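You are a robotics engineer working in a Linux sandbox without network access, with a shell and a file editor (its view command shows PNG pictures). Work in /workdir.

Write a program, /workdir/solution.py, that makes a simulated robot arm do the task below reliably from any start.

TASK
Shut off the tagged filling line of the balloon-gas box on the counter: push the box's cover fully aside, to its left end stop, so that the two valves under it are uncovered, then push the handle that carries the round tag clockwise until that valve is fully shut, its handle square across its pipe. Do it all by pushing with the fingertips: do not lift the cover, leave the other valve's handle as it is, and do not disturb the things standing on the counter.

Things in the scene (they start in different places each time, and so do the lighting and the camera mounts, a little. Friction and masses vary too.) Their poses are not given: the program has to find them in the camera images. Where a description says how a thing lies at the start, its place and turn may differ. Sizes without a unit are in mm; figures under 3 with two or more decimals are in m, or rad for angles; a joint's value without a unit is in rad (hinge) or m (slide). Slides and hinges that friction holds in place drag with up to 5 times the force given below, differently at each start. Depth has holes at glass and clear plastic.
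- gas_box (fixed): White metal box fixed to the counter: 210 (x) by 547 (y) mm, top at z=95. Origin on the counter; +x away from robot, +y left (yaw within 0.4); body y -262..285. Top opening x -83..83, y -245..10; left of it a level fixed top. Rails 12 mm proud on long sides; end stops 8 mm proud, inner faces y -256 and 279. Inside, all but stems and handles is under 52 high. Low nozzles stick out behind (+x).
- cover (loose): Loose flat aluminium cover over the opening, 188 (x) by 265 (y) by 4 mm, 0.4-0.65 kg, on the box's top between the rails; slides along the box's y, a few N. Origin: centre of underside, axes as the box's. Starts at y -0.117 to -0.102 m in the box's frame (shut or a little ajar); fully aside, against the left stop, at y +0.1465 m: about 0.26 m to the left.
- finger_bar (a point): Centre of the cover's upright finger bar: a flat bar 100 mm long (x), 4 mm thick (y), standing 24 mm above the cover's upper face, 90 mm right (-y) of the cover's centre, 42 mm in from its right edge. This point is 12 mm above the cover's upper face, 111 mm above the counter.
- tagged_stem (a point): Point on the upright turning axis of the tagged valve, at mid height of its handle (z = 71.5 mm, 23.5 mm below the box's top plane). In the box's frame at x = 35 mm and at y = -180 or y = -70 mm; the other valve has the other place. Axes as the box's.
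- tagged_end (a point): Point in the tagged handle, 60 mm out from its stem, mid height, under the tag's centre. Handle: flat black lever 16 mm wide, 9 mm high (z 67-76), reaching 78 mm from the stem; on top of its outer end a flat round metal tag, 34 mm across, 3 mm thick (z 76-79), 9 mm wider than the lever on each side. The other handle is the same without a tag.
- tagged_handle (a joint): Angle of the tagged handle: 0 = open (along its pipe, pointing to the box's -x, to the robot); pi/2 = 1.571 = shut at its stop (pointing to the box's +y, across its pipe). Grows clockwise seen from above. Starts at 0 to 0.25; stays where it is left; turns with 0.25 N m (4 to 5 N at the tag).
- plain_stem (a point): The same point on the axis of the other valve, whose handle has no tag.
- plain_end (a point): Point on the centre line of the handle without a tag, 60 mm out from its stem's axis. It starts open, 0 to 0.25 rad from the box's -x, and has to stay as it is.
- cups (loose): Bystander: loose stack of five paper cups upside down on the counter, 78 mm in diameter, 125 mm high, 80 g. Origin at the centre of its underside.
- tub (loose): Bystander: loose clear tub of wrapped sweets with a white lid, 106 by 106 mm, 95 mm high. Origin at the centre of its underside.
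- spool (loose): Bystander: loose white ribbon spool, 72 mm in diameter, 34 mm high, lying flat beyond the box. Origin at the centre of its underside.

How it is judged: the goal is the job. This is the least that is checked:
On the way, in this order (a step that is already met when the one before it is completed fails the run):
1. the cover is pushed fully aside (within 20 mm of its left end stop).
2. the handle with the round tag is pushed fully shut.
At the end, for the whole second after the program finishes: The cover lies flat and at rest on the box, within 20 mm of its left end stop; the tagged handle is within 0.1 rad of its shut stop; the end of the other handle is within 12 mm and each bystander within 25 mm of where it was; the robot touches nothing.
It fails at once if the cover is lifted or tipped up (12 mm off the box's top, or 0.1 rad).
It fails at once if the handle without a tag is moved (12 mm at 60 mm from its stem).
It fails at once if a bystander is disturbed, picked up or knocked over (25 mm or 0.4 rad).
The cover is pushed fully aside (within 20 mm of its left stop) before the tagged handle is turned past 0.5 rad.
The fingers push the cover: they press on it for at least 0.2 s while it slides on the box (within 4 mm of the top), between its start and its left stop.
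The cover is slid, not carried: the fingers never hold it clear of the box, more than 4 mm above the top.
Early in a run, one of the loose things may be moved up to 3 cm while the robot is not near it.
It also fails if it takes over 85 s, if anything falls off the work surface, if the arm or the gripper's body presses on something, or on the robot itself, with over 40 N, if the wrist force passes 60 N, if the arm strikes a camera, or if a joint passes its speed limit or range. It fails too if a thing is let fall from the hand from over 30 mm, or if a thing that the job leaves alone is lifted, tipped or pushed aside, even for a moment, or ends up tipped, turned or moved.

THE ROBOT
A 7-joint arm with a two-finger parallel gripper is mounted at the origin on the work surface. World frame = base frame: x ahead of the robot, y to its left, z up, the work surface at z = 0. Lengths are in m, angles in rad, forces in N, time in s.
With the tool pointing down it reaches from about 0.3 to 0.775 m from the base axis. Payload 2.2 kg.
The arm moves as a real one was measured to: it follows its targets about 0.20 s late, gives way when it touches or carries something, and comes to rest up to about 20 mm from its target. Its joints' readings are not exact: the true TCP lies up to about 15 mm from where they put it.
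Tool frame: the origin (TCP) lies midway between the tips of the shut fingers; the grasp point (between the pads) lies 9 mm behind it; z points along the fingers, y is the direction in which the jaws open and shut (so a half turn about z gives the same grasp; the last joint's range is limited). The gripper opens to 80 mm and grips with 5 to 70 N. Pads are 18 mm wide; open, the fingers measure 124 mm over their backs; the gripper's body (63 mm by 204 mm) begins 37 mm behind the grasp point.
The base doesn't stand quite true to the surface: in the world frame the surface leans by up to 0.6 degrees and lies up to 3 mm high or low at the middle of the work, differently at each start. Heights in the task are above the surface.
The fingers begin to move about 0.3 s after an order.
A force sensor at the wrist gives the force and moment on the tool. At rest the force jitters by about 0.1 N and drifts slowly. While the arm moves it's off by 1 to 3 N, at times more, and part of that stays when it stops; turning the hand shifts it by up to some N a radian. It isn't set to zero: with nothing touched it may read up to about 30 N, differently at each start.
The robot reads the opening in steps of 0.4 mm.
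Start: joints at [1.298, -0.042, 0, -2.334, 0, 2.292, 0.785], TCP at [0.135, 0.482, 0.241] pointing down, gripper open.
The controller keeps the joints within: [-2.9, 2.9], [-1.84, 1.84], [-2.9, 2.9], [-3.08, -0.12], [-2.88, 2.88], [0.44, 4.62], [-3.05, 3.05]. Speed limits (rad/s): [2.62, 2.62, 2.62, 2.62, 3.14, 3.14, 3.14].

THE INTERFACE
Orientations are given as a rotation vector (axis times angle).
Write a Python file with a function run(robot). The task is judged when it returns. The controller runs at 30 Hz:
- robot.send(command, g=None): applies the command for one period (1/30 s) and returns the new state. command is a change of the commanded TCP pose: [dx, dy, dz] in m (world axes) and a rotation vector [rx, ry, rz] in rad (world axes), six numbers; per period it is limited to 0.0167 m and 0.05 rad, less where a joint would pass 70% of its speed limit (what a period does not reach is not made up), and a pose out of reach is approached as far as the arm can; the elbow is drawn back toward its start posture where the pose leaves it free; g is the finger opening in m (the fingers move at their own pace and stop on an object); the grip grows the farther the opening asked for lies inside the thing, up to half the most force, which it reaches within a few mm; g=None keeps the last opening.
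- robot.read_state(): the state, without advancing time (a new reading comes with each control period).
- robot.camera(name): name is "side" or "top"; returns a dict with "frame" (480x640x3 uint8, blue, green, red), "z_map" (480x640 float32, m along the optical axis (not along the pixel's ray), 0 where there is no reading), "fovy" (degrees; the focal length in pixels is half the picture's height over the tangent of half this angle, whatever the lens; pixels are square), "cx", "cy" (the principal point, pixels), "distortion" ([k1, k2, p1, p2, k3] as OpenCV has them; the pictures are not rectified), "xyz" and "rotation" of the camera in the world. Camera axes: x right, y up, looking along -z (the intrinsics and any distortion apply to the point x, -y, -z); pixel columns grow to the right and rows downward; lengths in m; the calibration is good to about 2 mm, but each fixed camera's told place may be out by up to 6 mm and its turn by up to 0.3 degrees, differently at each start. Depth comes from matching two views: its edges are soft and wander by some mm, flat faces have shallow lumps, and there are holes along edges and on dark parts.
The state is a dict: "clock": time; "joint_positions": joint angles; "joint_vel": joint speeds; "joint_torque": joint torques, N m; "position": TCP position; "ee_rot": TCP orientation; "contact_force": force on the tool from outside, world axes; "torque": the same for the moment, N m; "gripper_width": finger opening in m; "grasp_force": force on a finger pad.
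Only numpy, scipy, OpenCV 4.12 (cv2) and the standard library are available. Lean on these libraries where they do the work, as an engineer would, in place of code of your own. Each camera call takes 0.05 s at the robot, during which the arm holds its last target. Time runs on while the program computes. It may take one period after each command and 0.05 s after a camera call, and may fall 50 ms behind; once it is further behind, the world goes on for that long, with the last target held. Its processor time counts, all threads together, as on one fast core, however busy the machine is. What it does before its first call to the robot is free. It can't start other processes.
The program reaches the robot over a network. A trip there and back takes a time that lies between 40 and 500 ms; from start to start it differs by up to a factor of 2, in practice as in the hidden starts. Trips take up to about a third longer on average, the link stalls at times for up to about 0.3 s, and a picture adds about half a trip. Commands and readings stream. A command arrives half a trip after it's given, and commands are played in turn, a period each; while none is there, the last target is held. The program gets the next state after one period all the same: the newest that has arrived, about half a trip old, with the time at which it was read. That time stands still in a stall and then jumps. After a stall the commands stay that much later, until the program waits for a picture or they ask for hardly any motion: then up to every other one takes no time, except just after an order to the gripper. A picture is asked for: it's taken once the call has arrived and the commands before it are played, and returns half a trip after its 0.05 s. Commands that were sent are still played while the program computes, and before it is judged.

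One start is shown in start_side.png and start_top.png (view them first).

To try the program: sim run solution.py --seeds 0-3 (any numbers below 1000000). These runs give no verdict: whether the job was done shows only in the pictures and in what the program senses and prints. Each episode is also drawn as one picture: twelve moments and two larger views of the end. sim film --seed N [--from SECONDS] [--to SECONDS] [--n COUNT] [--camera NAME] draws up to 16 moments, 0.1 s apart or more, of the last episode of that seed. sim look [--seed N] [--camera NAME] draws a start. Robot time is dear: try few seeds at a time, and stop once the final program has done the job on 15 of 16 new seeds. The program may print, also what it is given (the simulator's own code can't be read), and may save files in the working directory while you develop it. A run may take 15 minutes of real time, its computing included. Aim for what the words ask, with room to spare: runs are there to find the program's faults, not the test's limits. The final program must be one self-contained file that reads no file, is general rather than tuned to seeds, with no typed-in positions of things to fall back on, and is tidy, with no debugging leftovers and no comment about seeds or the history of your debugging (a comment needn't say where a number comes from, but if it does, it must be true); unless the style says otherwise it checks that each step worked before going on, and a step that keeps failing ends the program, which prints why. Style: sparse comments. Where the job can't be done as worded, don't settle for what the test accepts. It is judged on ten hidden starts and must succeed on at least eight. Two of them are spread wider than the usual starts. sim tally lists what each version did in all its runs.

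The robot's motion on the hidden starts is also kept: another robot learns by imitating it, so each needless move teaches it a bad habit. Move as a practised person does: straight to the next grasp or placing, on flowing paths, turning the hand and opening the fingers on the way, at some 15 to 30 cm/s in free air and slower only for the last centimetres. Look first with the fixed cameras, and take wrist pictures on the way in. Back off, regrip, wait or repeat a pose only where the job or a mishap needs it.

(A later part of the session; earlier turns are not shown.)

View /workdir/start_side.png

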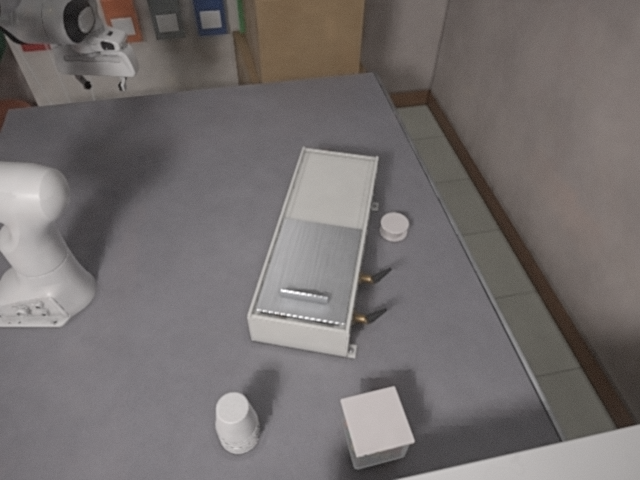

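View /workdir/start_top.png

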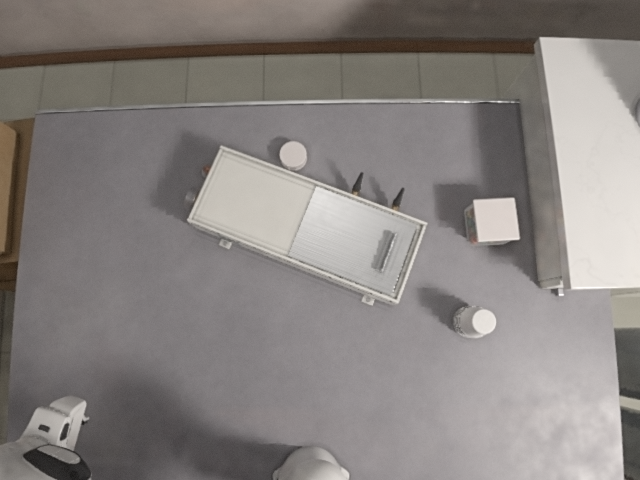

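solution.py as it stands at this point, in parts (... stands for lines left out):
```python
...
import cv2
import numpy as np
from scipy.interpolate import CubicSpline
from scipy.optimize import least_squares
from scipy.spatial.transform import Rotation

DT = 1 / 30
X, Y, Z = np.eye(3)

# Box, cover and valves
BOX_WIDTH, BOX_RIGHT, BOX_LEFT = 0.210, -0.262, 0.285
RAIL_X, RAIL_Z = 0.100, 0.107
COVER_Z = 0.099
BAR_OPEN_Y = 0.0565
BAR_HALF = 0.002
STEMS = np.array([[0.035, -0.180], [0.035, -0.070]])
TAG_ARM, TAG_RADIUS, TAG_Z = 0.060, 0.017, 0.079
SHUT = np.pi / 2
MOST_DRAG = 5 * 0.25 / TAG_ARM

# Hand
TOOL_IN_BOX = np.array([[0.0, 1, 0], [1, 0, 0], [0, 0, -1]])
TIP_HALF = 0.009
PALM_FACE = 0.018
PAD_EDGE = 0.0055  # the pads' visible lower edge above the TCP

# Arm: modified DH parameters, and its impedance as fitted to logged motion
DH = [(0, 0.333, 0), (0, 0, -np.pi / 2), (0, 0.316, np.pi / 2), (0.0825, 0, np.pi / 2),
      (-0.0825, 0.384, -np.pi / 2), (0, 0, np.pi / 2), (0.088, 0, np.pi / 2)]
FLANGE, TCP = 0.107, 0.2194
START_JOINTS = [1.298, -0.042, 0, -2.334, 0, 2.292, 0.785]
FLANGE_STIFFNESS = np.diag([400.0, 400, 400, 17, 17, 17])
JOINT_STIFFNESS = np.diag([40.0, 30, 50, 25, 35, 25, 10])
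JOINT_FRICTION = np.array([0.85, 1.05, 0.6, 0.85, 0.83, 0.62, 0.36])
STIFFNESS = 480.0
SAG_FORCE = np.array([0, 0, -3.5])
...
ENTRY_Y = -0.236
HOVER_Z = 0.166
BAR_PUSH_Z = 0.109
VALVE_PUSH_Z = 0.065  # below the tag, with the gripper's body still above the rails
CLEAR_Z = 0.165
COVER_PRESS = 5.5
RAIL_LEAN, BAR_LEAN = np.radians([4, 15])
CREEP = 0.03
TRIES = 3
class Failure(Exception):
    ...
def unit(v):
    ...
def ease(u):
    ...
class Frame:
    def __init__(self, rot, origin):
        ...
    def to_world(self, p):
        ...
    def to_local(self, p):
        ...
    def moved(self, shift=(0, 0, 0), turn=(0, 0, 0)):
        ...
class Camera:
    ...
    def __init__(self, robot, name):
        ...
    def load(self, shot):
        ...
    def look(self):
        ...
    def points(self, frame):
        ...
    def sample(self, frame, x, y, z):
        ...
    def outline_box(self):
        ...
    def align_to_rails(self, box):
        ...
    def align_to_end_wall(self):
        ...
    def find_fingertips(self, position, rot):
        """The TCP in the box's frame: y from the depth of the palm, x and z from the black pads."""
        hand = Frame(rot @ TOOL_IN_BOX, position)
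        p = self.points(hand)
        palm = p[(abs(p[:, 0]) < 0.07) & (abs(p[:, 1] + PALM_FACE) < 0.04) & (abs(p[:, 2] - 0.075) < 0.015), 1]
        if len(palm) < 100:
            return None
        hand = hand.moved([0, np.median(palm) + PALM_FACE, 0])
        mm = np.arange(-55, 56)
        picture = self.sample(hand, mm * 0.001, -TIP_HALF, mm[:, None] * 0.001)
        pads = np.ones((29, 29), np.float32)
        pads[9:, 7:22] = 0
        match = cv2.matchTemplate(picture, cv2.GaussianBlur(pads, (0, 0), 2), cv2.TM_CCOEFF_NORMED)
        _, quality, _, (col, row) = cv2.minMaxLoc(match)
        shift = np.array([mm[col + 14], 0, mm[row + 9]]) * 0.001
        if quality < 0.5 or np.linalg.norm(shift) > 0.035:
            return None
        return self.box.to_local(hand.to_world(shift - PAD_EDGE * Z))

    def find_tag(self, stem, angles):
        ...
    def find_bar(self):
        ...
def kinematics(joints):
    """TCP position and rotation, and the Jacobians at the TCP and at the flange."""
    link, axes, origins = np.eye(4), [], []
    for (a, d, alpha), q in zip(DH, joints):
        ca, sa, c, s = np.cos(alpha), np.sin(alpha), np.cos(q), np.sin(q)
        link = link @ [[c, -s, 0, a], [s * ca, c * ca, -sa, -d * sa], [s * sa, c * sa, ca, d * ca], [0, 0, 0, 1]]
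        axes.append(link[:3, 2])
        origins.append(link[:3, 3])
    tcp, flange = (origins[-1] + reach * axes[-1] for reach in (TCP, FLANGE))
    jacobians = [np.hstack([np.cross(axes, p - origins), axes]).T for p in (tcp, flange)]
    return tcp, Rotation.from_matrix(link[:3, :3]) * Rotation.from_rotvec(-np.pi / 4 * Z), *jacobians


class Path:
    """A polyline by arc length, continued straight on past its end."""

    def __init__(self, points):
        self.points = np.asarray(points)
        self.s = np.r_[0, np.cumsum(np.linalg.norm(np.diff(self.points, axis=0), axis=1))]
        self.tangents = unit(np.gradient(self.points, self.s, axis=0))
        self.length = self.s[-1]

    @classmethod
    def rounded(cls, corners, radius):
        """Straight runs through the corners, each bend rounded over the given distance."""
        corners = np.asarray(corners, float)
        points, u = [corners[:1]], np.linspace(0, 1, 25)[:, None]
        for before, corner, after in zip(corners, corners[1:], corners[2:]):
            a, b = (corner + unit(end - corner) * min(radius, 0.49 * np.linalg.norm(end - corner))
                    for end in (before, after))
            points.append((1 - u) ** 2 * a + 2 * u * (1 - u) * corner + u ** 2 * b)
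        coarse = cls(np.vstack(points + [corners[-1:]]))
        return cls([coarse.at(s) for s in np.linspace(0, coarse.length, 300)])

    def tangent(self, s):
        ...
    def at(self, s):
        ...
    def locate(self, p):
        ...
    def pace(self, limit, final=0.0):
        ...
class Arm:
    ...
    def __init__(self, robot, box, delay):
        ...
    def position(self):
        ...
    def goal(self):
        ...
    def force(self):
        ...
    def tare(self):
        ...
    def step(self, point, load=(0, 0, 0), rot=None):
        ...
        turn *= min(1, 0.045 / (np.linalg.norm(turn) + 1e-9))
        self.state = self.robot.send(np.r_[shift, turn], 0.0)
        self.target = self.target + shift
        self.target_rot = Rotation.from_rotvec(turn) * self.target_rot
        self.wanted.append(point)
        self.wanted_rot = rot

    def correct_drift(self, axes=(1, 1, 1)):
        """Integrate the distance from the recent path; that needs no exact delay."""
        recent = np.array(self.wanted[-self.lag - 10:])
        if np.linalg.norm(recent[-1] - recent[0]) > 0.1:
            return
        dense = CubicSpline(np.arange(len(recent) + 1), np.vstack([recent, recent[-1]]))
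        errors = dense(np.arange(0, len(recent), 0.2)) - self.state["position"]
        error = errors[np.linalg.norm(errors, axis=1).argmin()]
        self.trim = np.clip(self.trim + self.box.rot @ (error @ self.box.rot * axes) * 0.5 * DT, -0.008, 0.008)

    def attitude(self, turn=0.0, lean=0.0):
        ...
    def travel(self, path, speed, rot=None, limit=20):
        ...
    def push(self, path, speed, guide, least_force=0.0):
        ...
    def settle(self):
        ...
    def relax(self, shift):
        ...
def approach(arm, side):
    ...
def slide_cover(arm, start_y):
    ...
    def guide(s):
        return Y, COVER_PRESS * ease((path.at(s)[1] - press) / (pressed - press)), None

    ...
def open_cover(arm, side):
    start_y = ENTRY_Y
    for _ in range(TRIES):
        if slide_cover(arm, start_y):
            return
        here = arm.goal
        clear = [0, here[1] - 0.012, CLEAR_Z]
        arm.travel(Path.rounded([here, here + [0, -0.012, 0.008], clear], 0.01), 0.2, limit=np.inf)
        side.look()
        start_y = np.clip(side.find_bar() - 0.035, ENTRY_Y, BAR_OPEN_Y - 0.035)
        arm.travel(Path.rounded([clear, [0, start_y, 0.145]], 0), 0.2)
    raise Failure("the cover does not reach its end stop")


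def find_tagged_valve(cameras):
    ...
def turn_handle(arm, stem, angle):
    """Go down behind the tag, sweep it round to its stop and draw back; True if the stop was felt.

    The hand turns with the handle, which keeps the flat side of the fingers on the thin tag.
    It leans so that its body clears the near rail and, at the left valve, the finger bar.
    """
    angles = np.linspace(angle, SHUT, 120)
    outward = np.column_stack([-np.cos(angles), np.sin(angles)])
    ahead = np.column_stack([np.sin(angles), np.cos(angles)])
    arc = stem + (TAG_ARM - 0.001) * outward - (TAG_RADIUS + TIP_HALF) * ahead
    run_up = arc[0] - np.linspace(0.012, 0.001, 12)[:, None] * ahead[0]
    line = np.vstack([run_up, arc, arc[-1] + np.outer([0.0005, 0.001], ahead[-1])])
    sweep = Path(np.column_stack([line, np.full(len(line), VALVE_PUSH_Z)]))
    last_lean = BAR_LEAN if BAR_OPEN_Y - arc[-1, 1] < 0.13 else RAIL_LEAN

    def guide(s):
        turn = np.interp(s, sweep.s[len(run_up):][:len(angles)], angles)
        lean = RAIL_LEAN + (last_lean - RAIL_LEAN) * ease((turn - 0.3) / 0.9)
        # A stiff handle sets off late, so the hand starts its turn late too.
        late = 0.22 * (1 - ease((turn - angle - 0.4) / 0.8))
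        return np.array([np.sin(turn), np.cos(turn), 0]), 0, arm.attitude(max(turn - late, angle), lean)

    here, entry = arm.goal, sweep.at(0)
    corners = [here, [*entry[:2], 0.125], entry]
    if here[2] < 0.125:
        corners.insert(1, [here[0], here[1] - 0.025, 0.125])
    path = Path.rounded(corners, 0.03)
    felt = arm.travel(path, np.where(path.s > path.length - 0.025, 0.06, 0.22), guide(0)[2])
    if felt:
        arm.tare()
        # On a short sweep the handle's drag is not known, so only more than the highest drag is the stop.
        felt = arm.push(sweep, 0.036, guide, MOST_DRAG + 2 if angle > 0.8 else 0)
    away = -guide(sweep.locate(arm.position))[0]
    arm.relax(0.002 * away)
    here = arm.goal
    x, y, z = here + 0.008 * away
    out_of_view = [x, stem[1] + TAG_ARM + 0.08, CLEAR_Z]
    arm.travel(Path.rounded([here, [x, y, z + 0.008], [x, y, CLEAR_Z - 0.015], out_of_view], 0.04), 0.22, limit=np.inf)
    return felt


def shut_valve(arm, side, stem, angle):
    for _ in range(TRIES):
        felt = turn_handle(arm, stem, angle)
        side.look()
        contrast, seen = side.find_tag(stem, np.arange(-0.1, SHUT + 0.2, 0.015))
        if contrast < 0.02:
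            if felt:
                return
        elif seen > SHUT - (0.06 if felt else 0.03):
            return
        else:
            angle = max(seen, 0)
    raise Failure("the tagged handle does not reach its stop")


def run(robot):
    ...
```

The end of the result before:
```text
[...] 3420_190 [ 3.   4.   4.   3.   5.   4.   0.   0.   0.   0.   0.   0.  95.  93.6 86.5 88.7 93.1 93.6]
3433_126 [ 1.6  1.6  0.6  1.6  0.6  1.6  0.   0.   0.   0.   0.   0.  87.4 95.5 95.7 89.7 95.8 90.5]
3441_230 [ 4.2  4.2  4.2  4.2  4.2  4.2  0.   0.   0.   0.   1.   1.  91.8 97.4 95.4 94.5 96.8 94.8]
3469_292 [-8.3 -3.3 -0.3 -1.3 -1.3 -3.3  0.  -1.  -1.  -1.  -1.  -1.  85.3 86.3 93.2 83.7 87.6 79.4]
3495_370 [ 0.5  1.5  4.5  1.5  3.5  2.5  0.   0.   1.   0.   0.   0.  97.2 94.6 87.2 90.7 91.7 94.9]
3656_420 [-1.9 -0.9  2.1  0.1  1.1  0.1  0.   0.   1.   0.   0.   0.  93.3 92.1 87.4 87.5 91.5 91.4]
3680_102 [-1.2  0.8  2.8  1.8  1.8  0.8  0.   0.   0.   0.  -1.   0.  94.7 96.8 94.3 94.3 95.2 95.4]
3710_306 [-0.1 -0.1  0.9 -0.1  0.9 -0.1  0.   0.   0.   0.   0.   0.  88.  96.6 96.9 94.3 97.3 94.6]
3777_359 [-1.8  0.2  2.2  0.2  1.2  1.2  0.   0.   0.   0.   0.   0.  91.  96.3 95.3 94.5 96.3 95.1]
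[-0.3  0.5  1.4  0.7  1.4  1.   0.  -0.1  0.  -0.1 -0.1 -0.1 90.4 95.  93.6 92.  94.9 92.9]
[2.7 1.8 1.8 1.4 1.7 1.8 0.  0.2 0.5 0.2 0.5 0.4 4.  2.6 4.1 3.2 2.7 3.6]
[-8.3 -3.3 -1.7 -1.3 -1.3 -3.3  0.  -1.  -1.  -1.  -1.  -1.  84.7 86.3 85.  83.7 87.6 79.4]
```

```bash
cd /workdir; python3 - <<'E'
s=open('solution.py').read()
def rep(a,b):
    global s
    assert s.count(a)==1,a
    s=s.replace(a,b)
rep("""        pads = np.ones((29, 29), np.float32)
        pads[9:, 7:22] = 0
""","""        pads = np.full((29, 39), 0.6, np.float32)  # black pads between white fingers, against grey
        pads[9:, 5:34] = 1
        pads[9:, 12:27] = 0
""")
rep("mm[col + 14]","mm[col + 19]")
rep("PAD_EDGE = 0.0055","PAD_EDGE = 0.006")
rep("        return Y, COVER_PRESS * ease((path.at(s)[1] - press) / (pressed - press)), None",
"""        # Should the cover lie lower than it looked, the press is kept up as the fingers follow it down.
        lower = np.clip(COVER_Z - arm.position[2], 0, 0.01)
        return Y, (COVER_PRESS + STIFFNESS * lower) * ease((path.at(s)[1] - press) / (pressed - press)), None""")
rep("X, Y, Z = np.eye(3)","Y, Z = np.eye(3)[1:]")
rep("def correct_drift(self, axes=(1, 1, 1)):","def correct_drift(self, axes=(1, 1, 1)):")
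rep("    arm.travel(Path.rounded([here, [x, y, z + 0.008], [x, y, CLEAR_Z - 0.015], out_of_view], 0.04), 0.22, limit=np.inf)",
"    retreat = Path.rounded([here, [x, y, z + 0.008], [x, y, CLEAR_Z - 0.015], out_of_view], 0.04)\n    arm.travel(retreat, 0.22, limit=np.inf)")
rep("""        if contrast < 0.02:
            if felt:
                return
        elif seen > SHUT - (0.06 if felt else 0.03):
            return
        else:
            angle = max(seen, 0)
""","""        if contrast < 0.03:
            if felt:
                print("the tag is hard to see; going by the stop that was felt")
                return
        elif seen > SHUT - (0.06 if felt else 0.03):
            return
        else:
            angle = max(seen, 0)
""")
rep("Path.rounded([clear, [0, start_y, 0.145]], 0)","Path.rounded([clear, [0, start_y, 0.145]])")
rep("def rounded(cls, corners, radius):","def rounded(cls, corners, radius=0.01):")
rep("clear], 0.01), 0.2","clear]), 0.2")
open('solution.py','w').write(s)
E
cat solution.py; awk 'length>120' solution.py
```

```text
"""Slide the gas box's cover aside and push the tagged valve shut with the closed fingertips.

Points are in the box's frame (m) unless said otherwise.
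"""
import cv2
import numpy as np
from scipy.interpolate import CubicSpline
from scipy.optimize import least_squares
from scipy.spatial.transform import Rotation

DT = 1 / 30
Y, Z = np.eye(3)[1:]

# Box, cover and valves
BOX_WIDTH, BOX_RIGHT, BOX_LEFT = 0.210, -0.262, 0.285
RAIL_X, RAIL_Z = 0.100, 0.107
COVER_Z = 0.099
BAR_OPEN_Y = 0.0565
BAR_HALF = 0.002
STEMS = np.array([[0.035, -0.180], [0.035, -0.070]])
TAG_ARM, TAG_RADIUS, TAG_Z = 0.060, 0.017, 0.079
SHUT = np.pi / 2
MOST_DRAG = 5 * 0.25 / TAG_ARM

# Hand
TOOL_IN_BOX = np.array([[0.0, 1, 0], [1, 0, 0], [0, 0, -1]])
TIP_HALF = 0.009
PALM_FACE = 0.018
PAD_EDGE = 0.006  # the pads' visible lower edge above the TCP

# Arm: modified DH parameters, and its impedance as fitted to logged motion
DH = [(0, 0.333, 0), (0, 0, -np.pi / 2), (0, 0.316, np.pi / 2), (0.0825, 0, np.pi / 2),
      (-0.0825, 0.384, -np.pi / 2), (0, 0, np.pi / 2), (0.088, 0, np.pi / 2)]
FLANGE, TCP = 0.107, 0.2194
START_JOINTS = [1.298, -0.042, 0, -2.334, 0, 2.292, 0.785]
FLANGE_STIFFNESS = np.diag([400.0, 400, 400, 17, 17, 17])
JOINT_STIFFNESS = np.diag([40.0, 30, 50, 25, 35, 25, 10])
JOINT_FRICTION = np.array([0.85, 1.05, 0.6, 0.85, 0.83, 0.62, 0.36])
STIFFNESS = 480.0
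SAG_FORCE = np.array([0, 0, -3.5])

# Plan
ENTRY_Y = -0.236
HOVER_Z = 0.166
BAR_PUSH_Z = 0.109
VALVE_PUSH_Z = 0.065  # below the tag, with the gripper's body still above the rails
CLEAR_Z = 0.165
COVER_PRESS = 5.5
RAIL_LEAN, BAR_LEAN = np.radians([4, 15])
CREEP = 0.03
TRIES = 3


class Failure(Exception):
    pass


def unit(v):
    return v / np.linalg.norm(v, axis=-1, keepdims=True)


def ease(u):
    u = np.clip(u, 0, 1)
    return u * u * (3 - 2 * u)


class Frame:
    def __init__(self, rot, origin):
        self.rot, self.origin = rot, origin

    def to_world(self, p):
        return np.asarray(p) @ self.rot.T + self.origin

    def to_local(self, p):
        return (p - self.origin) @ self.rot

    def moved(self, shift=(0, 0, 0), turn=(0, 0, 0)):
        return Frame(self.rot @ Rotation.from_rotvec(turn).as_matrix(), self.to_world(shift))


# ---------------------------------------------------------------- seeing

class Camera:
    """A fixed camera and the box's pose as it sees it, so that its mounting error cancels."""

    def __init__(self, robot, name):
        self.robot, self.name = robot, name
        shot = robot.camera(name)
        rows, cols = shot["z_map"].shape
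        self.focal = rows / 2 / np.tan(np.radians(shot["fovy"]) / 2)
        self.matrix = np.array([[self.focal, 0, shot["cx"]], [0, self.focal, shot["cy"]], [0, 0, 1]])
        self.distortion = np.asarray(shot["distortion"], float)
        self.pose = Frame(Rotation.from_rotvec(shot["rotation"]).as_matrix() * [1, -1, -1],
                          np.asarray(shot["xyz"], float))
        pixels = np.dstack(np.meshgrid(np.arange(float(cols)), np.arange(float(rows))))
        rays = cv2.undistortPoints(pixels.reshape(-1, 1, 2), self.matrix, self.distortion)
        self.rays = np.dstack([rays.reshape(rows, cols, 2), np.ones((rows, cols))]) @ self.pose.rot.T
        self.load(shot)
        self.box = self.align_to_rails(self.outline_box())

    def load(self, shot):
        # The darkest channel tells grey and white parts from brass and copper.
        self.grey = shot["frame"].min(axis=2).astype(np.float32)
        self.valid = shot["z_map"] > 0
        self.cloud = self.rays * shot["z_map"][..., None] + self.pose.origin

    def look(self):
        self.load(self.robot.camera(self.name))

    def points(self, frame):
        return frame.to_local(self.cloud[self.valid])

    def sample(self, frame, x, y, z):
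        """Brightness at a two-dimensional grid of points."""
        grid = np.stack(np.broadcast_arrays(x, y, z), axis=-1)
        local = self.pose.to_local(frame.to_world(grid.reshape(-1, 3)))
        pixels = cv2.projectPoints(local, np.zeros(3), np.zeros(3), self.matrix, self.distortion)[0]
        pixels = pixels.reshape(*grid.shape[:2], 2).astype(np.float32)
        return cv2.remap(self.grey, pixels, None, cv2.INTER_LINEAR)

    def outline_box(self):
        near = self.cloud[::5, ::5][self.valid[::5, ::5]]
        near = near[(abs(near[:, 2]) < 0.035) & (np.hypot(near[:, 0], near[:, 1]) < 0.85) & (near[:, 0] > 0.2)]
        plane = least_squares(lambda c: near[:, :2] @ c[:2] + c[2] - near[:, 2], np.zeros(3),
                              loss="cauchy", f_scale=0.003).x
        height = self.cloud[..., 2] - self.cloud[..., :2] @ plane[:2] - plane[2]
        level = self.valid & (height > 0.085) & (height < 0.13)
        mask = level.astype(np.uint8)
        for operation in (cv2.MORPH_CLOSE, cv2.MORPH_OPEN):
            mask = cv2.morphologyEx(mask, operation, np.ones((5, 5), np.uint8))
        _, labels, stats, _ = cv2.connectedComponentsWithStats(mask)
        for label in np.flatnonzero(stats[1:, cv2.CC_STAT_AREA] > 2000) + 1:
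            top = self.cloud[(labels == label) & level][:, :2].astype(np.float32)
            centre, (width, length), angle = cv2.minAreaRect(top)
            if width > length:
                width, length, angle = length, width, angle + 90
            if abs(width - BOX_WIDTH) < 0.04 and abs(length - (BOX_LEFT - BOX_RIGHT)) < 0.06:
                yaw = np.radians((angle + 90) % 180 - 90)
                up = unit(np.array([-plane[0], -plane[1], 1]))
                left = unit(np.cross(up, [np.cos(yaw), np.sin(yaw), 0]))
                middle = np.array([*centre, plane @ [*centre, 1] + COVER_Z])
                frame = Frame(np.column_stack([np.cross(left, up), left, up]), middle)
                return frame.moved([0, -(BOX_LEFT + BOX_RIGHT) / 2, -COVER_Z])
        raise Failure(f"the {self.name} camera does not show the box")

    def align_to_rails(self, box):
        """Correct x and yaw on the two rails, which show as bright lines."""
        across = np.arange(-20, 21) * 0.001
        along = np.linspace(-0.24, 0.24, 80)
        ridge = 0
        for rail in (-RAIL_X, RAIL_X):
            strip = self.sample(box, rail + across, along[:, None], RAIL_Z)
            ridge = ridge + 2 * strip[:, 8:-8] - strip[:, :-16] - strip[:, 16:]
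        right, left = (across[8:-8][half.mean(axis=0).argmax()] for half in np.split(ridge, 2))
        return box.moved([(right + left) / 2, 0, 0], [0, 0, (right - left) / 0.24])

    def align_to_end_wall(self):
        p = self.points(self.box)
        wall = p[(abs(p[:, 0]) < 0.08) & (abs(p[:, 1] - BOX_RIGHT) < 0.03) & (abs(p[:, 2] - 0.05) < 0.025), 1]
        if len(wall) < 100:
            raise Failure("the box's right end is hidden")
        self.box = self.box.moved([0, np.median(wall) - BOX_RIGHT, 0])

    def find_fingertips(self, position, rot):
        """The TCP in the box's frame: y from the depth of the palm, x and z from the black pads."""
        hand = Frame(rot @ TOOL_IN_BOX, position)
        p = self.points(hand)
        palm = p[(abs(p[:, 0]) < 0.07) & (abs(p[:, 1] + PALM_FACE) < 0.04) & (abs(p[:, 2] - 0.075) < 0.015), 1]
        if len(palm) < 100:
            return None
        hand = hand.moved([0, np.median(palm) + PALM_FACE, 0])
        mm = np.arange(-55, 56)
        picture = self.sample(hand, mm * 0.001, -TIP_HALF, mm[:, None] * 0.001)
        pads = np.full((29, 39), 0.6, np.float32)  # black pads between white fingers, against grey
        pads[9:, 5:34] = 1
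        pads[9:, 12:27] = 0
        match = cv2.matchTemplate(picture, cv2.GaussianBlur(pads, (0, 0), 2), cv2.TM_CCOEFF_NORMED)
        _, quality, _, (col, row) = cv2.minMaxLoc(match)
        shift = np.array([mm[col + 19], 0, mm[row + 9]]) * 0.001
        if quality < 0.5 or np.linalg.norm(shift) > 0.035:
            return None
        return self.box.to_local(hand.to_world(shift - PAD_EDGE * Z))

    def find_tag(self, stem, angles):
        """Contrast (relative) and handle angle of the best disc on the tag's circle about a stem."""
        spokes = np.linspace(0, 2 * np.pi, 20, endpoint=False)
        angle, arm = (g.reshape(-1, 1) for g in np.meshgrid(angles, TAG_ARM + np.arange(-6, 7, 2) * 0.001))
        x, y = stem[0] - arm * np.cos(angle), stem[1] + arm * np.sin(angle)
        inside, outside = (self.sample(self.box, x + r * np.cos(spokes), y + r * np.sin(spokes), TAG_Z)
                           for r in (TAG_RADIUS - 0.004, TAG_RADIUS + 0.004))
        steps = np.sort((inside - outside) / (inside + outside + 20), axis=1)
        contrast = steps[:, :14].mean(axis=1)
        return contrast.max(), angle[contrast.argmax(), 0]

    def find_bar(self):
        """The finger bar's y, as the highest ridge along the middle of the box."""
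        p = self.points(self.box)
        p = p[(abs(p[:, 0]) < 0.045) & (abs(p[:, 1] + 0.075) < 0.16) & (abs(p[:, 2] - 0.11) < 0.018)]
        if len(p) < 60:
            raise Failure("the finger bar is not to be seen")
        return np.median(p[np.argsort(p[:, 2])[-60:], 1])


# ---------------------------------------------------------------- moving

def kinematics(joints):
    """TCP position and rotation, and the Jacobians at the TCP and at the flange."""
    link, axes, origins = np.eye(4), [], []
    for (a, d, alpha), q in zip(DH, joints):
        ca, sa, c, s = np.cos(alpha), np.sin(alpha), np.cos(q), np.sin(q)
        link = link @ [[c, -s, 0, a], [s * ca, c * ca, -sa, -d * sa], [s * sa, c * sa, ca, d * ca], [0, 0, 0, 1]]
        axes.append(link[:3, 2])
        origins.append(link[:3, 3])
    tcp, flange = (origins[-1] + reach * axes[-1] for reach in (TCP, FLANGE))
    jacobians = [np.hstack([np.cross(axes, p - origins), axes]).T for p in (tcp, flange)]
    return tcp, Rotation.from_matrix(link[:3, :3]) * Rotation.from_rotvec(-np.pi / 4 * Z), *jacobians


class Path:
    """A polyline by arc length, continued straight on past its end."""

    def __init__(self, points):
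        self.points = np.asarray(points)
        self.s = np.r_[0, np.cumsum(np.linalg.norm(np.diff(self.points, axis=0), axis=1))]
        self.tangents = unit(np.gradient(self.points, self.s, axis=0))
        self.length = self.s[-1]

    @classmethod
    def rounded(cls, corners, radius=0.01):
        """Straight runs through the corners, each bend rounded over the given distance."""
        corners = np.asarray(corners, float)
        points, u = [corners[:1]], np.linspace(0, 1, 25)[:, None]
        for before, corner, after in zip(corners, corners[1:], corners[2:]):
            a, b = (corner + unit(end - corner) * min(radius, 0.49 * np.linalg.norm(end - corner))
                    for end in (before, after))
            points.append((1 - u) ** 2 * a + 2 * u * (1 - u) * corner + u ** 2 * b)
        coarse = cls(np.vstack(points + [corners[-1:]]))
        return cls([coarse.at(s) for s in np.linspace(0, coarse.length, 300)])

    def tangent(self, s):
        return unit(np.array([np.interp(s, self.s, c) for c in self.tangents.T]))

    def at(self, s):
        return np.array([np.interp(s, self.s, c) for c in self.points.T]) + max(s - self.length, 0) * self.tangents[-1]

    def locate(self, p):
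        i = np.linalg.norm(self.points - p, axis=1).argmin()
        return self.s[i] + (p - self.points[i]) @ self.tangents[i]

    def pace(self, limit, final=0.0):
        """Distance reached in each period, under a speed limit given per point."""
        speed = np.broadcast_to(limit, self.s.shape).astype(float)
        bend = np.linalg.norm(np.gradient(self.tangents, self.s, axis=0), axis=1)
        speed = np.minimum(speed, np.sqrt(0.4 / (bend + 1e-6)))
        speed[0], speed[-1] = 0, final
        gaps = abs(self.s - self.s[:, None])
        speed = np.sqrt((speed ** 2 + 2 * 0.35 * gaps).min(axis=1))
        times = np.r_[0, np.cumsum(2 * np.diff(self.s) / (speed[1:] + speed[:-1]))]
        return np.interp(np.arange(DT, times[-1] + DT, DT), times, self.s)


class Arm:
    """Moves the soft arm in the box's frame, leading its target by the give that is expected."""

    def __init__(self, robot, box, delay):
        self.robot, self.box = robot, box
        self.lag = round(delay / DT)
        self.state = robot.read_state()
        self.target, self.target_rot, _, _ = kinematics(START_JOINTS)
        self.wanted = [self.state["position"]]
        self.wanted_rot = Rotation.from_rotvec(self.state["ee_rot"])
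        self.slip = np.zeros(7)
        self.trim = np.zeros(3)
        self.load = np.zeros(3)
        self.tare()

    @property
    def position(self):
        return self.box.to_local(self.state["position"])

    @property
    def goal(self):
        return self.box.to_local(self.wanted[-1])

    @property
    def force(self):
        """Force that the fingers exert."""
        return (self.no_load - self.state["contact_force"]) @ self.box.rot

    def tare(self):
        self.no_load = self.state["contact_force"]

    def step(self, point, load=(0, 0, 0), rot=None):
        """One period toward a point at which the fingers are to exert a load."""
        point = self.box.to_world(point)
        rot = self.wanted_rot if rot is None else rot
        self.load = np.asarray(load, float)
        _, _, jacobian, at_flange = kinematics(self.state["joint_positions"])
        give = jacobian @ np.linalg.inv(at_flange.T @ FLANGE_STIFFNESS @ at_flange + JOINT_STIFFNESS)
        twist = np.r_[point - self.wanted[-1], (rot * self.wanted_rot.inv()).as_rotvec()]
        self.slip = np.clip(self.slip + np.linalg.pinv(jacobian) @ twist / 0.003, -1, 1)
        lead = give @ (JOINT_FRICTION * self.slip + jacobian[:3].T @ (self.box.rot @ self.load - SAG_FORCE))

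        shift = point + lead[:3] + self.trim - self.target
        turn = (Rotation.from_rotvec(lead[3:]) * rot * self.target_rot.inv()).as_rotvec()
        shift *= min(1, 0.015 / (np.linalg.norm(shift) + 1e-9))
        turn *= min(1, 0.045 / (np.linalg.norm(turn) + 1e-9))
        self.state = self.robot.send(np.r_[shift, turn], 0.0)
        self.target = self.target + shift
        self.target_rot = Rotation.from_rotvec(turn) * self.target_rot
        self.wanted.append(point)
        self.wanted_rot = rot

    def correct_drift(self, axes=(1, 1, 1)):
        """Integrate the distance from the recent path; that needs no exact delay."""
        recent = np.array(self.wanted[-self.lag - 10:])
        if np.linalg.norm(recent[-1] - recent[0]) > 0.1:
            return
        dense = CubicSpline(np.arange(len(recent) + 1), np.vstack([recent, recent[-1]]))
        errors = dense(np.arange(0, len(recent), 0.2)) - self.state["position"]
        error = errors[np.linalg.norm(errors, axis=1).argmin()]
        self.trim = np.clip(self.trim + self.box.rot @ (error @ self.box.rot * axes) * 0.5 * DT, -0.008, 0.008)

    def attitude(self, turn=0.0, lean=0.0):
        """Fingers down, the hand turned clockwise and its outer end raised by the given angles."""
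        tilt = Rotation.from_euler("ZY", [-turn, lean]).as_matrix()
        return Rotation.from_matrix(self.box.rot @ tilt @ TOOL_IN_BOX)

    def travel(self, path, speed, rot=None, limit=20):
        """Follow a path in free air; False if the fingers meet something."""
        first = self.wanted_rot
        turn = np.zeros(3) if rot is None else (rot * first.inv()).as_rotvec()
        for s in path.pace(speed):
            self.step(path.at(s), rot=Rotation.from_rotvec(turn * ease(s / path.length / 0.9)) * first)
            self.correct_drift()
            if np.linalg.norm(self.force) > limit:
                return False
        return True

    def push(self, path, speed, guide, least_force=0.0):
        """Push along a path until a hard stop is felt near its end.

        guide(s) gives the pushing direction, the downward force and the hand's attitude. The distance
        by which the hand falls behind is spent as force at the place where it really is.
        Returns whether the stop was felt.
        """
        plan = np.r_[path.pace(speed, CREEP), path.length + np.arange(0, 0.14, CREEP * DT)[1:]]
        behind, reached, trace, felt = 0.0, 0.0, [], False
        for i, distance in enumerate(plan):
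            behind += 0.25 * (max(plan[max(i - self.lag, 0)] - reached, 0) - behind)
            s = max(distance - behind, 0)
            ahead, down, rot = guide(s)
            self.step(path.at(s), STIFFNESS * behind * ahead - down * Z, rot)
            if not down:
                self.correct_drift(Z)

            reached = path.locate(self.position)
            trace.append((self.state["clock"], reached, self.force @ guide(reached)[0]))
            times, distances, forces = np.array(trace).T
            force = np.median(forces[-3:])
            if reached > path.length - 0.015:
                sliding = np.median(forces[distances > path.length - 0.03][:12])
                stalled = reached - np.interp(times[-1] - 0.25, times, distances) < 0.002
                felt = stalled and force > max(sliding + 6, least_force)
            ridden_up = reached > 0.2 * path.length and self.position[2] > path.at(reached)[2] + 0.013 and not down
            too_hard = STIFFNESS * behind > 32 or force > 45
            if felt or ridden_up or too_hard or reached > path.length + 0.02:
                break
        return felt

    def settle(self):
        for _ in range(10):
            self.step(self.goal)

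    def relax(self, shift):
        start, end, load = self.goal, self.position + shift, self.load
        for u in ease(np.linspace(0, 1, 11)[1:]):
            self.step(start + u * (end - start), (1 - u) * load)


# ---------------------------------------------------------------- the job

def approach(arm, side):
    """Go above the cover's right end and tie the arm's readings to the box as seen."""
    hover = np.array([0, ENTRY_Y, HOVER_Z])
    path = Path.rounded([arm.goal, hover + 0.03 * Z, hover], 0.1)
    if not arm.travel(path, 0.28, arm.attitude()):
        raise Failure("the hand met something on its way to the box")
    for _ in range(TRIES):
        arm.settle()
        side.look()
        state = arm.state = arm.robot.read_state()
        seen = side.find_fingertips(state["position"], Rotation.from_rotvec(state["ee_rot"]).as_matrix())
        if seen is not None:
            arm.box = arm.box.moved(arm.position - seen)
            return
    raise Failure("the fingertips are not to be seen")


def slide_cover(arm, start_y):
    """Push the bar to the end stop. The fingertips sink onto the cover, so the stop gauges y and z."""
    end_y = BAR_OPEN_Y - BAR_HALF - TIP_HALF
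    sink, level, press, pressed = start_y + (end_y - start_y) * np.array([0.2, 0.45, 0.3, 0.6])
    corners = [arm.goal, [0, start_y, 0.126], [0, start_y, BAR_PUSH_Z], [0, sink, BAR_PUSH_Z],
               [0, level, COVER_Z], [0, end_y, COVER_Z]]
    path = Path.rounded(corners, 0.018)
    y = path.points[:, 1]
    speed = np.minimum(np.interp(y - start_y, [0.035, 0.065], [0.07, 0.16]),
                       np.interp(end_y - y, [0.012, 0.04], [CREEP, 0.16]))

    def guide(s):
        # Should the cover lie lower than it looked, the press is kept up as the fingers follow it down.
        lower = np.clip(COVER_Z - arm.position[2], 0, 0.01)
        return Y, (COVER_PRESS + STIFFNESS * lower) * ease((path.at(s)[1] - press) / (pressed - press)), None

    arm.tare()
    felt = arm.push(path, speed, guide)
    _, y, z = arm.position
    arm.relax([0, -0.001, 0.001])
    if felt:
        arm.box = arm.box.moved([0, np.clip(y - end_y, -0.006, 0.006), z - COVER_Z])
    return felt


def open_cover(arm, side):
    start_y = ENTRY_Y
    for _ in range(TRIES):
        if slide_cover(arm, start_y):
            return
        here = arm.goal
        clear = [0, here[1] - 0.012, CLEAR_Z]
        arm.travel(Path.rounded([here, here + [0, -0.012, 0.008], clear]), 0.2, limit=np.inf)
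        side.look()
        start_y = np.clip(side.find_bar() - 0.035, ENTRY_Y, BAR_OPEN_Y - 0.035)
        arm.travel(Path.rounded([clear, [0, start_y, 0.145]]), 0.2)
    raise Failure("the cover does not reach its end stop")


def find_tagged_valve(cameras):
    """The stem and the angle of the handle that carries the tag."""
    for camera in cameras * 2:
        camera.look()
        found = [camera.find_tag(stem, np.arange(-0.15, 0.4, 0.025)) for stem in STEMS]
        plain, tagged = np.argsort([contrast for contrast, _ in found])
        if found[tagged][0] > 0.03 and found[tagged][0] > found[plain][0] + 0.04:
            return STEMS[tagged], np.clip(found[tagged][1], 0, 0.25)
    raise Failure("cannot tell which handle has the tag")


def turn_handle(arm, stem, angle):
    """Go down behind the tag, sweep it round to its stop and draw back; True if the stop was felt.

    The hand turns with the handle, which keeps the flat side of the fingers on the thin tag.
    It leans so that its body clears the near rail and, at the left valve, the finger bar.
    """
    angles = np.linspace(angle, SHUT, 120)
    outward = np.column_stack([-np.cos(angles), np.sin(angles)])
    ahead = np.column_stack([np.sin(angles), np.cos(angles)])
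    arc = stem + (TAG_ARM - 0.001) * outward - (TAG_RADIUS + TIP_HALF) * ahead
    run_up = arc[0] - np.linspace(0.012, 0.001, 12)[:, None] * ahead[0]
    line = np.vstack([run_up, arc, arc[-1] + np.outer([0.0005, 0.001], ahead[-1])])
    sweep = Path(np.column_stack([line, np.full(len(line), VALVE_PUSH_Z)]))
    last_lean = BAR_LEAN if BAR_OPEN_Y - arc[-1, 1] < 0.13 else RAIL_LEAN

    def guide(s):
        turn = np.interp(s, sweep.s[len(run_up):][:len(angles)], angles)
        lean = RAIL_LEAN + (last_lean - RAIL_LEAN) * ease((turn - 0.3) / 0.9)
        # A stiff handle sets off late, so the hand starts its turn late too.
        late = 0.22 * (1 - ease((turn - angle - 0.4) / 0.8))
        return np.array([np.sin(turn), np.cos(turn), 0]), 0, arm.attitude(max(turn - late, angle), lean)

    here, entry = arm.goal, sweep.at(0)
    corners = [here, [*entry[:2], 0.125], entry]
    if here[2] < 0.125:
        corners.insert(1, [here[0], here[1] - 0.025, 0.125])
    path = Path.rounded(corners, 0.03)
    felt = arm.travel(path, np.where(path.s > path.length - 0.025, 0.06, 0.22), guide(0)[2])
    if felt:
        arm.tare()
        # On a short sweep the handle's drag is not known, so only more than the highest drag is the stop.
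        felt = arm.push(sweep, 0.036, guide, MOST_DRAG + 2 if angle > 0.8 else 0)
    away = -guide(sweep.locate(arm.position))[0]
    arm.relax(0.002 * away)
    here = arm.goal
    x, y, z = here + 0.008 * away
    out_of_view = [x, stem[1] + TAG_ARM + 0.08, CLEAR_Z]
    retreat = Path.rounded([here, [x, y, z + 0.008], [x, y, CLEAR_Z - 0.015], out_of_view], 0.04)
    arm.travel(retreat, 0.22, limit=np.inf)
    return felt


def shut_valve(arm, side, stem, angle):
    for _ in range(TRIES):
        felt = turn_handle(arm, stem, angle)
        side.look()
        contrast, seen = side.find_tag(stem, np.arange(-0.1, SHUT + 0.2, 0.015))
        if contrast < 0.03:
            if felt:
                print("the tag is hard to see; going by the stop that was felt")
                return
        elif seen > SHUT - (0.06 if felt else 0.03):
            return
        else:
            angle = max(seen, 0)
    raise Failure("the tagged handle does not reach its stop")


def run(robot):
    try:
        before = robot.read_state()["clock"]
        top, side = Camera(robot, "top"), Camera(robot, "side")
        side.align_to_end_wall()
        arm = Arm(robot, side.box, 0.25 + 0.3 * (robot.read_state()["clock"] - before))
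        approach(arm, side)
        open_cover(arm, side)
        shut_valve(arm, side, *find_tagged_valve([side, top]))
        print("done: the cover is aside and the tagged valve is shut")
    except Failure as failure:
        print(f"stopped: {failure}")
```

```bash
cd /workdir; python3 - <<'E'
s=open('solution.py').read()
def rep(a,b):
    global s
    assert s.count(a)==1,a
    s=s.replace(a,b)
rep("MOST_DRAG =","TAG_CONTRAST = 0.07\nMOST_DRAG =")
rep("if found[tagged][0] > 0.03 and found[tagged][0] > found[plain][0] + 0.04:","if found[tagged][0] > max(TAG_CONTRAST, 2 * found[plain][0]):")
rep("contrast < 0.03","contrast < TAG_CONTRAST")
rep("        elif seen > SHUT - (0.06 if felt else 0.03):\n","        elif seen > SHUT - (0.06 if felt else 0.03):\n            print(f\"the tagged handle is seen at {seen:.2f} rad\")\n")
open('solution.py','w').write(s)
E
sim run solution.py --seeds 2000-2007; sim run solution.py --seeds 2008-2015; sim tally
```

```text
seed 2000: ran (22.81 s, 0.07 s of it while the program computed)
  peaks (forces smoothed over 0.04 s; joint_speed as a share of its limit): {'wrist_N': 29.61, 'joint_speed': 0.3}
  printed:
    the tagged handle is seen at 1.59 rad
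    done: the cover is aside and the tagged valve is shut
seed 2001: ran (23.96 s, 0.07 s of it while the program computed)
  peaks (forces smoothed over 0.04 s; joint_speed as a share of its limit): {'wrist_N': 22.04, 'joint_speed': 0.35}
  printed:
    the tagged handle is seen at 1.58 rad
    done: the cover is aside and the tagged valve is shut
seed 2002: ran (23.18 s, 0.07 s of it while the program computed)
  peaks (forces smoothed over 0.04 s; joint_speed as a share of its limit): {'wrist_N': 36.03, 'joint_speed': 0.23}
  printed:
    the tagged handle is seen at 1.56 rad
    done: the cover is aside and the tagged valve is shut
seed 2003: ran (21.87 s, 0.08 s of it while the program computed)
  peaks (forces smoothed over 0.04 s; joint_speed as a share of its limit): {'wrist_N': 17.92, 'joint_speed': 0.37}
  printed:
    the tagged handle is seen at 1.58 rad
    done: the cover is aside and the tagged valve is shut
seed 2004: ran (23.27 s)
  peaks (forces smoothed over 0.04 s; joint_speed as a share of its limit): {'wrist_N': 33.69, 'joint_speed': 0.32}
  printed:
    the tagged handle is seen at 1.58 rad
    done: the cover is aside and the tagged valve is shut
seed 2005: ran (22.11 s)
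  peaks (forces smoothed over 0.04 s; joint_speed as a share of its limit): {'wrist_N': 24.55, 'joint_speed': 0.33}
  printed:
    the tagged handle is seen at 1.59 rad
    done: the cover is aside and the tagged valve is shut
seed 2006: ran (22.09 s, 0.05 s of it while the program computed)
  peaks (forces smoothed over 0.04 s; joint_speed as a share of its limit): {'wrist_N': 23.98, 'joint_speed': 0.26}
  printed:
    the tagged handle is seen at 1.58 rad
    done: the cover is aside and the tagged valve is shut
seed 2007: ran (23.17 s, 0.07 s of it while the program computed)
  peaks (forces smoothed over 0.04 s; joint_speed as a share of its limit): {'wrist_N': 31.48, 'joint_speed': 0.31}
  printed:
    the tagged handle is seen at 1.58 rad
    done: the cover is aside and the tagged valve is shut
seed 2000 drawn, picture: /workdir/pics/film_38_2000.png
seed 2001 drawn, picture: /workdir/pics/film_38_2001.png
seed 2002 drawn, picture: /workdir/pics/film_38_2002.png
seed 2003 drawn, picture: /workdir/pics/film_38_2003.png
seed 2004 drawn, picture: /workdir/pics/film_38_2004.png
seed 2005 drawn, picture: /workdir/pics/film_38_2005.png
seed 2006 drawn, picture: /workdir/pics/film_38_2006.png
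seed 2007 drawn, picture: /workdir/pics/film_38_2007.png
8 run
seed 2008: ran (21.57 s, 0.07 s of it while the program computed)
  peaks (forces smoothed over 0.04 s; joint_speed as a share of its limit): {'wrist_N': 27.92, 'joint_speed': 0.22}
  printed:
    the tagged handle is seen at 1.58 rad
    done: the cover is aside and the tagged valve is shut
seed 2009: ran (22.97 s, 0.07 s of it while the program computed)
  peaks (forces smoothed over 0.04 s; joint_speed as a share of its limit): {'wrist_N': 36.02, 'joint_speed': 0.26}
  printed:
    the tagged handle is seen at 1.58 rad
    done: the cover is aside and the tagged valve is shut
seed 2010: ran (23.02 s, 0.07 s of it while the program computed)
  peaks (forces smoothed over 0.04 s; joint_speed as a share of its limit): {'wrist_N': 25.5, 'joint_speed': 0.33}
  printed:
    the tagged handle is seen at 1.58 rad
    done: the cover is aside and the tagged valve is shut
seed 2011: ran (24.31 s, 0.06 s of it while the program computed)
  peaks (forces smoothed over 0.04 s; joint_speed as a share of its limit): {'wrist_N': 34.67, 'joint_speed': 0.27}
  printed:
    the tagged handle is seen at 1.56 rad
    done: the cover is aside and the tagged valve is shut
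seed 2012: ran (22.9 s)
  peaks (forces smoothed over 0.04 s; joint_speed as a share of its limit): {'wrist_N': 21.28, 'joint_speed': 0.61}
  printed:
    the tagged handle is seen at 1.55 rad
    done: the cover is aside and the tagged valve is shut
seed 2013: ran (23.45 s)
  peaks (forces smoothed over 0.04 s; joint_speed as a share of its limit): {'wrist_N': 27.3, 'joint_speed': 0.36}
  printed:
    the tagged handle is seen at 1.58 rad
    done: the cover is aside and the tagged valve is shut
seed 2014: ran (22.5 s, 0.07 s of it while the program computed)
  peaks (forces smoothed over 0.04 s; joint_speed as a share of its limit): {'wrist_N': 30.59, 'joint_speed': 0.3}
  printed:
    the tagged handle is seen at 1.56 rad
    done: the cover is aside and the tagged valve is shut
seed 2015: ran (22.24 s, 0.06 s of it while the program computed)
  peaks (forces smoothed over 0.04 s; joint_speed as a share of its limit): {'wrist_N': 30.73, 'joint_speed': 0.35}
  printed:
    the tagged handle is seen at 1.58 rad
    done: the cover is aside and the tagged valve is shut
seed 2008 drawn, picture: /workdir/pics/film_46_2008.png
seed 2009 drawn, picture: /workdir/pics/film_46_2009.png
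seed 2010 drawn, picture: /workdir/pics/film_46_2010.png
seed 2011 drawn, picture: /workdir/pics/film_46_2011.png
seed 2012 drawn, picture: /workdir/pics/film_46_2012.png
seed 2013 drawn, picture: /workdir/pics/film_46_2013.png
seed 2014 drawn, picture: /workdir/pics/film_46_2014.png
seed 2015 drawn, picture: /workdir/pics/film_46_2015.png
8 run
version 1, dev/grab.py: 6 runs, on seeds 0-5; peak wrist force 0 N, highest fall 0 mm, largest shift of a thing to be left alone 0 mm
version 2, dev/exp1.py: 3 runs, on seeds 0-2; peak wrist force 59 N, highest fall 0 mm, largest shift of a thing to be left alone 0 mm
version 3, dev/wrap.py: 2 runs, on seeds 0-1; peak wrist force 35 N, highest fall 0 mm, largest shift of a thing to be left alone 0 mm
version 4, dev/wrap.py: 2 runs, on seeds 0-1; peak wrist force 22 N, highest fall 0 mm, largest shift of a thing to be left alone 0 mm
version 5, dev/wrap.py: 6 runs, on seeds 2-7; peak wrist force 34 N, highest fall 0 mm, largest shift of a thing to be left alone 0 mm
version 6, dev/fault.py: 2 runs, on seeds 7-8; peak wrist force 18 N, highest fall 0 mm, largest shift of a thing to be left alone 0 mm
version 7, dev/fault.py: 1 runs, on seeds 7; peak wrist force 32 N, highest fall 0 mm, largest shift of a thing to be left alone 0 mm
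version 8, dev/wrap.py: 8 runs, on seeds 100-107; peak wrist force 35 N, highest fall 0 mm, largest shift of a thing to be left alone 0 mm
version 9, solution.py as it stands: 16 runs, on seeds 2000-2015; peak wrist force 36 N, highest fall 0 mm, largest shift of a thing to be left alone 0 mm
```

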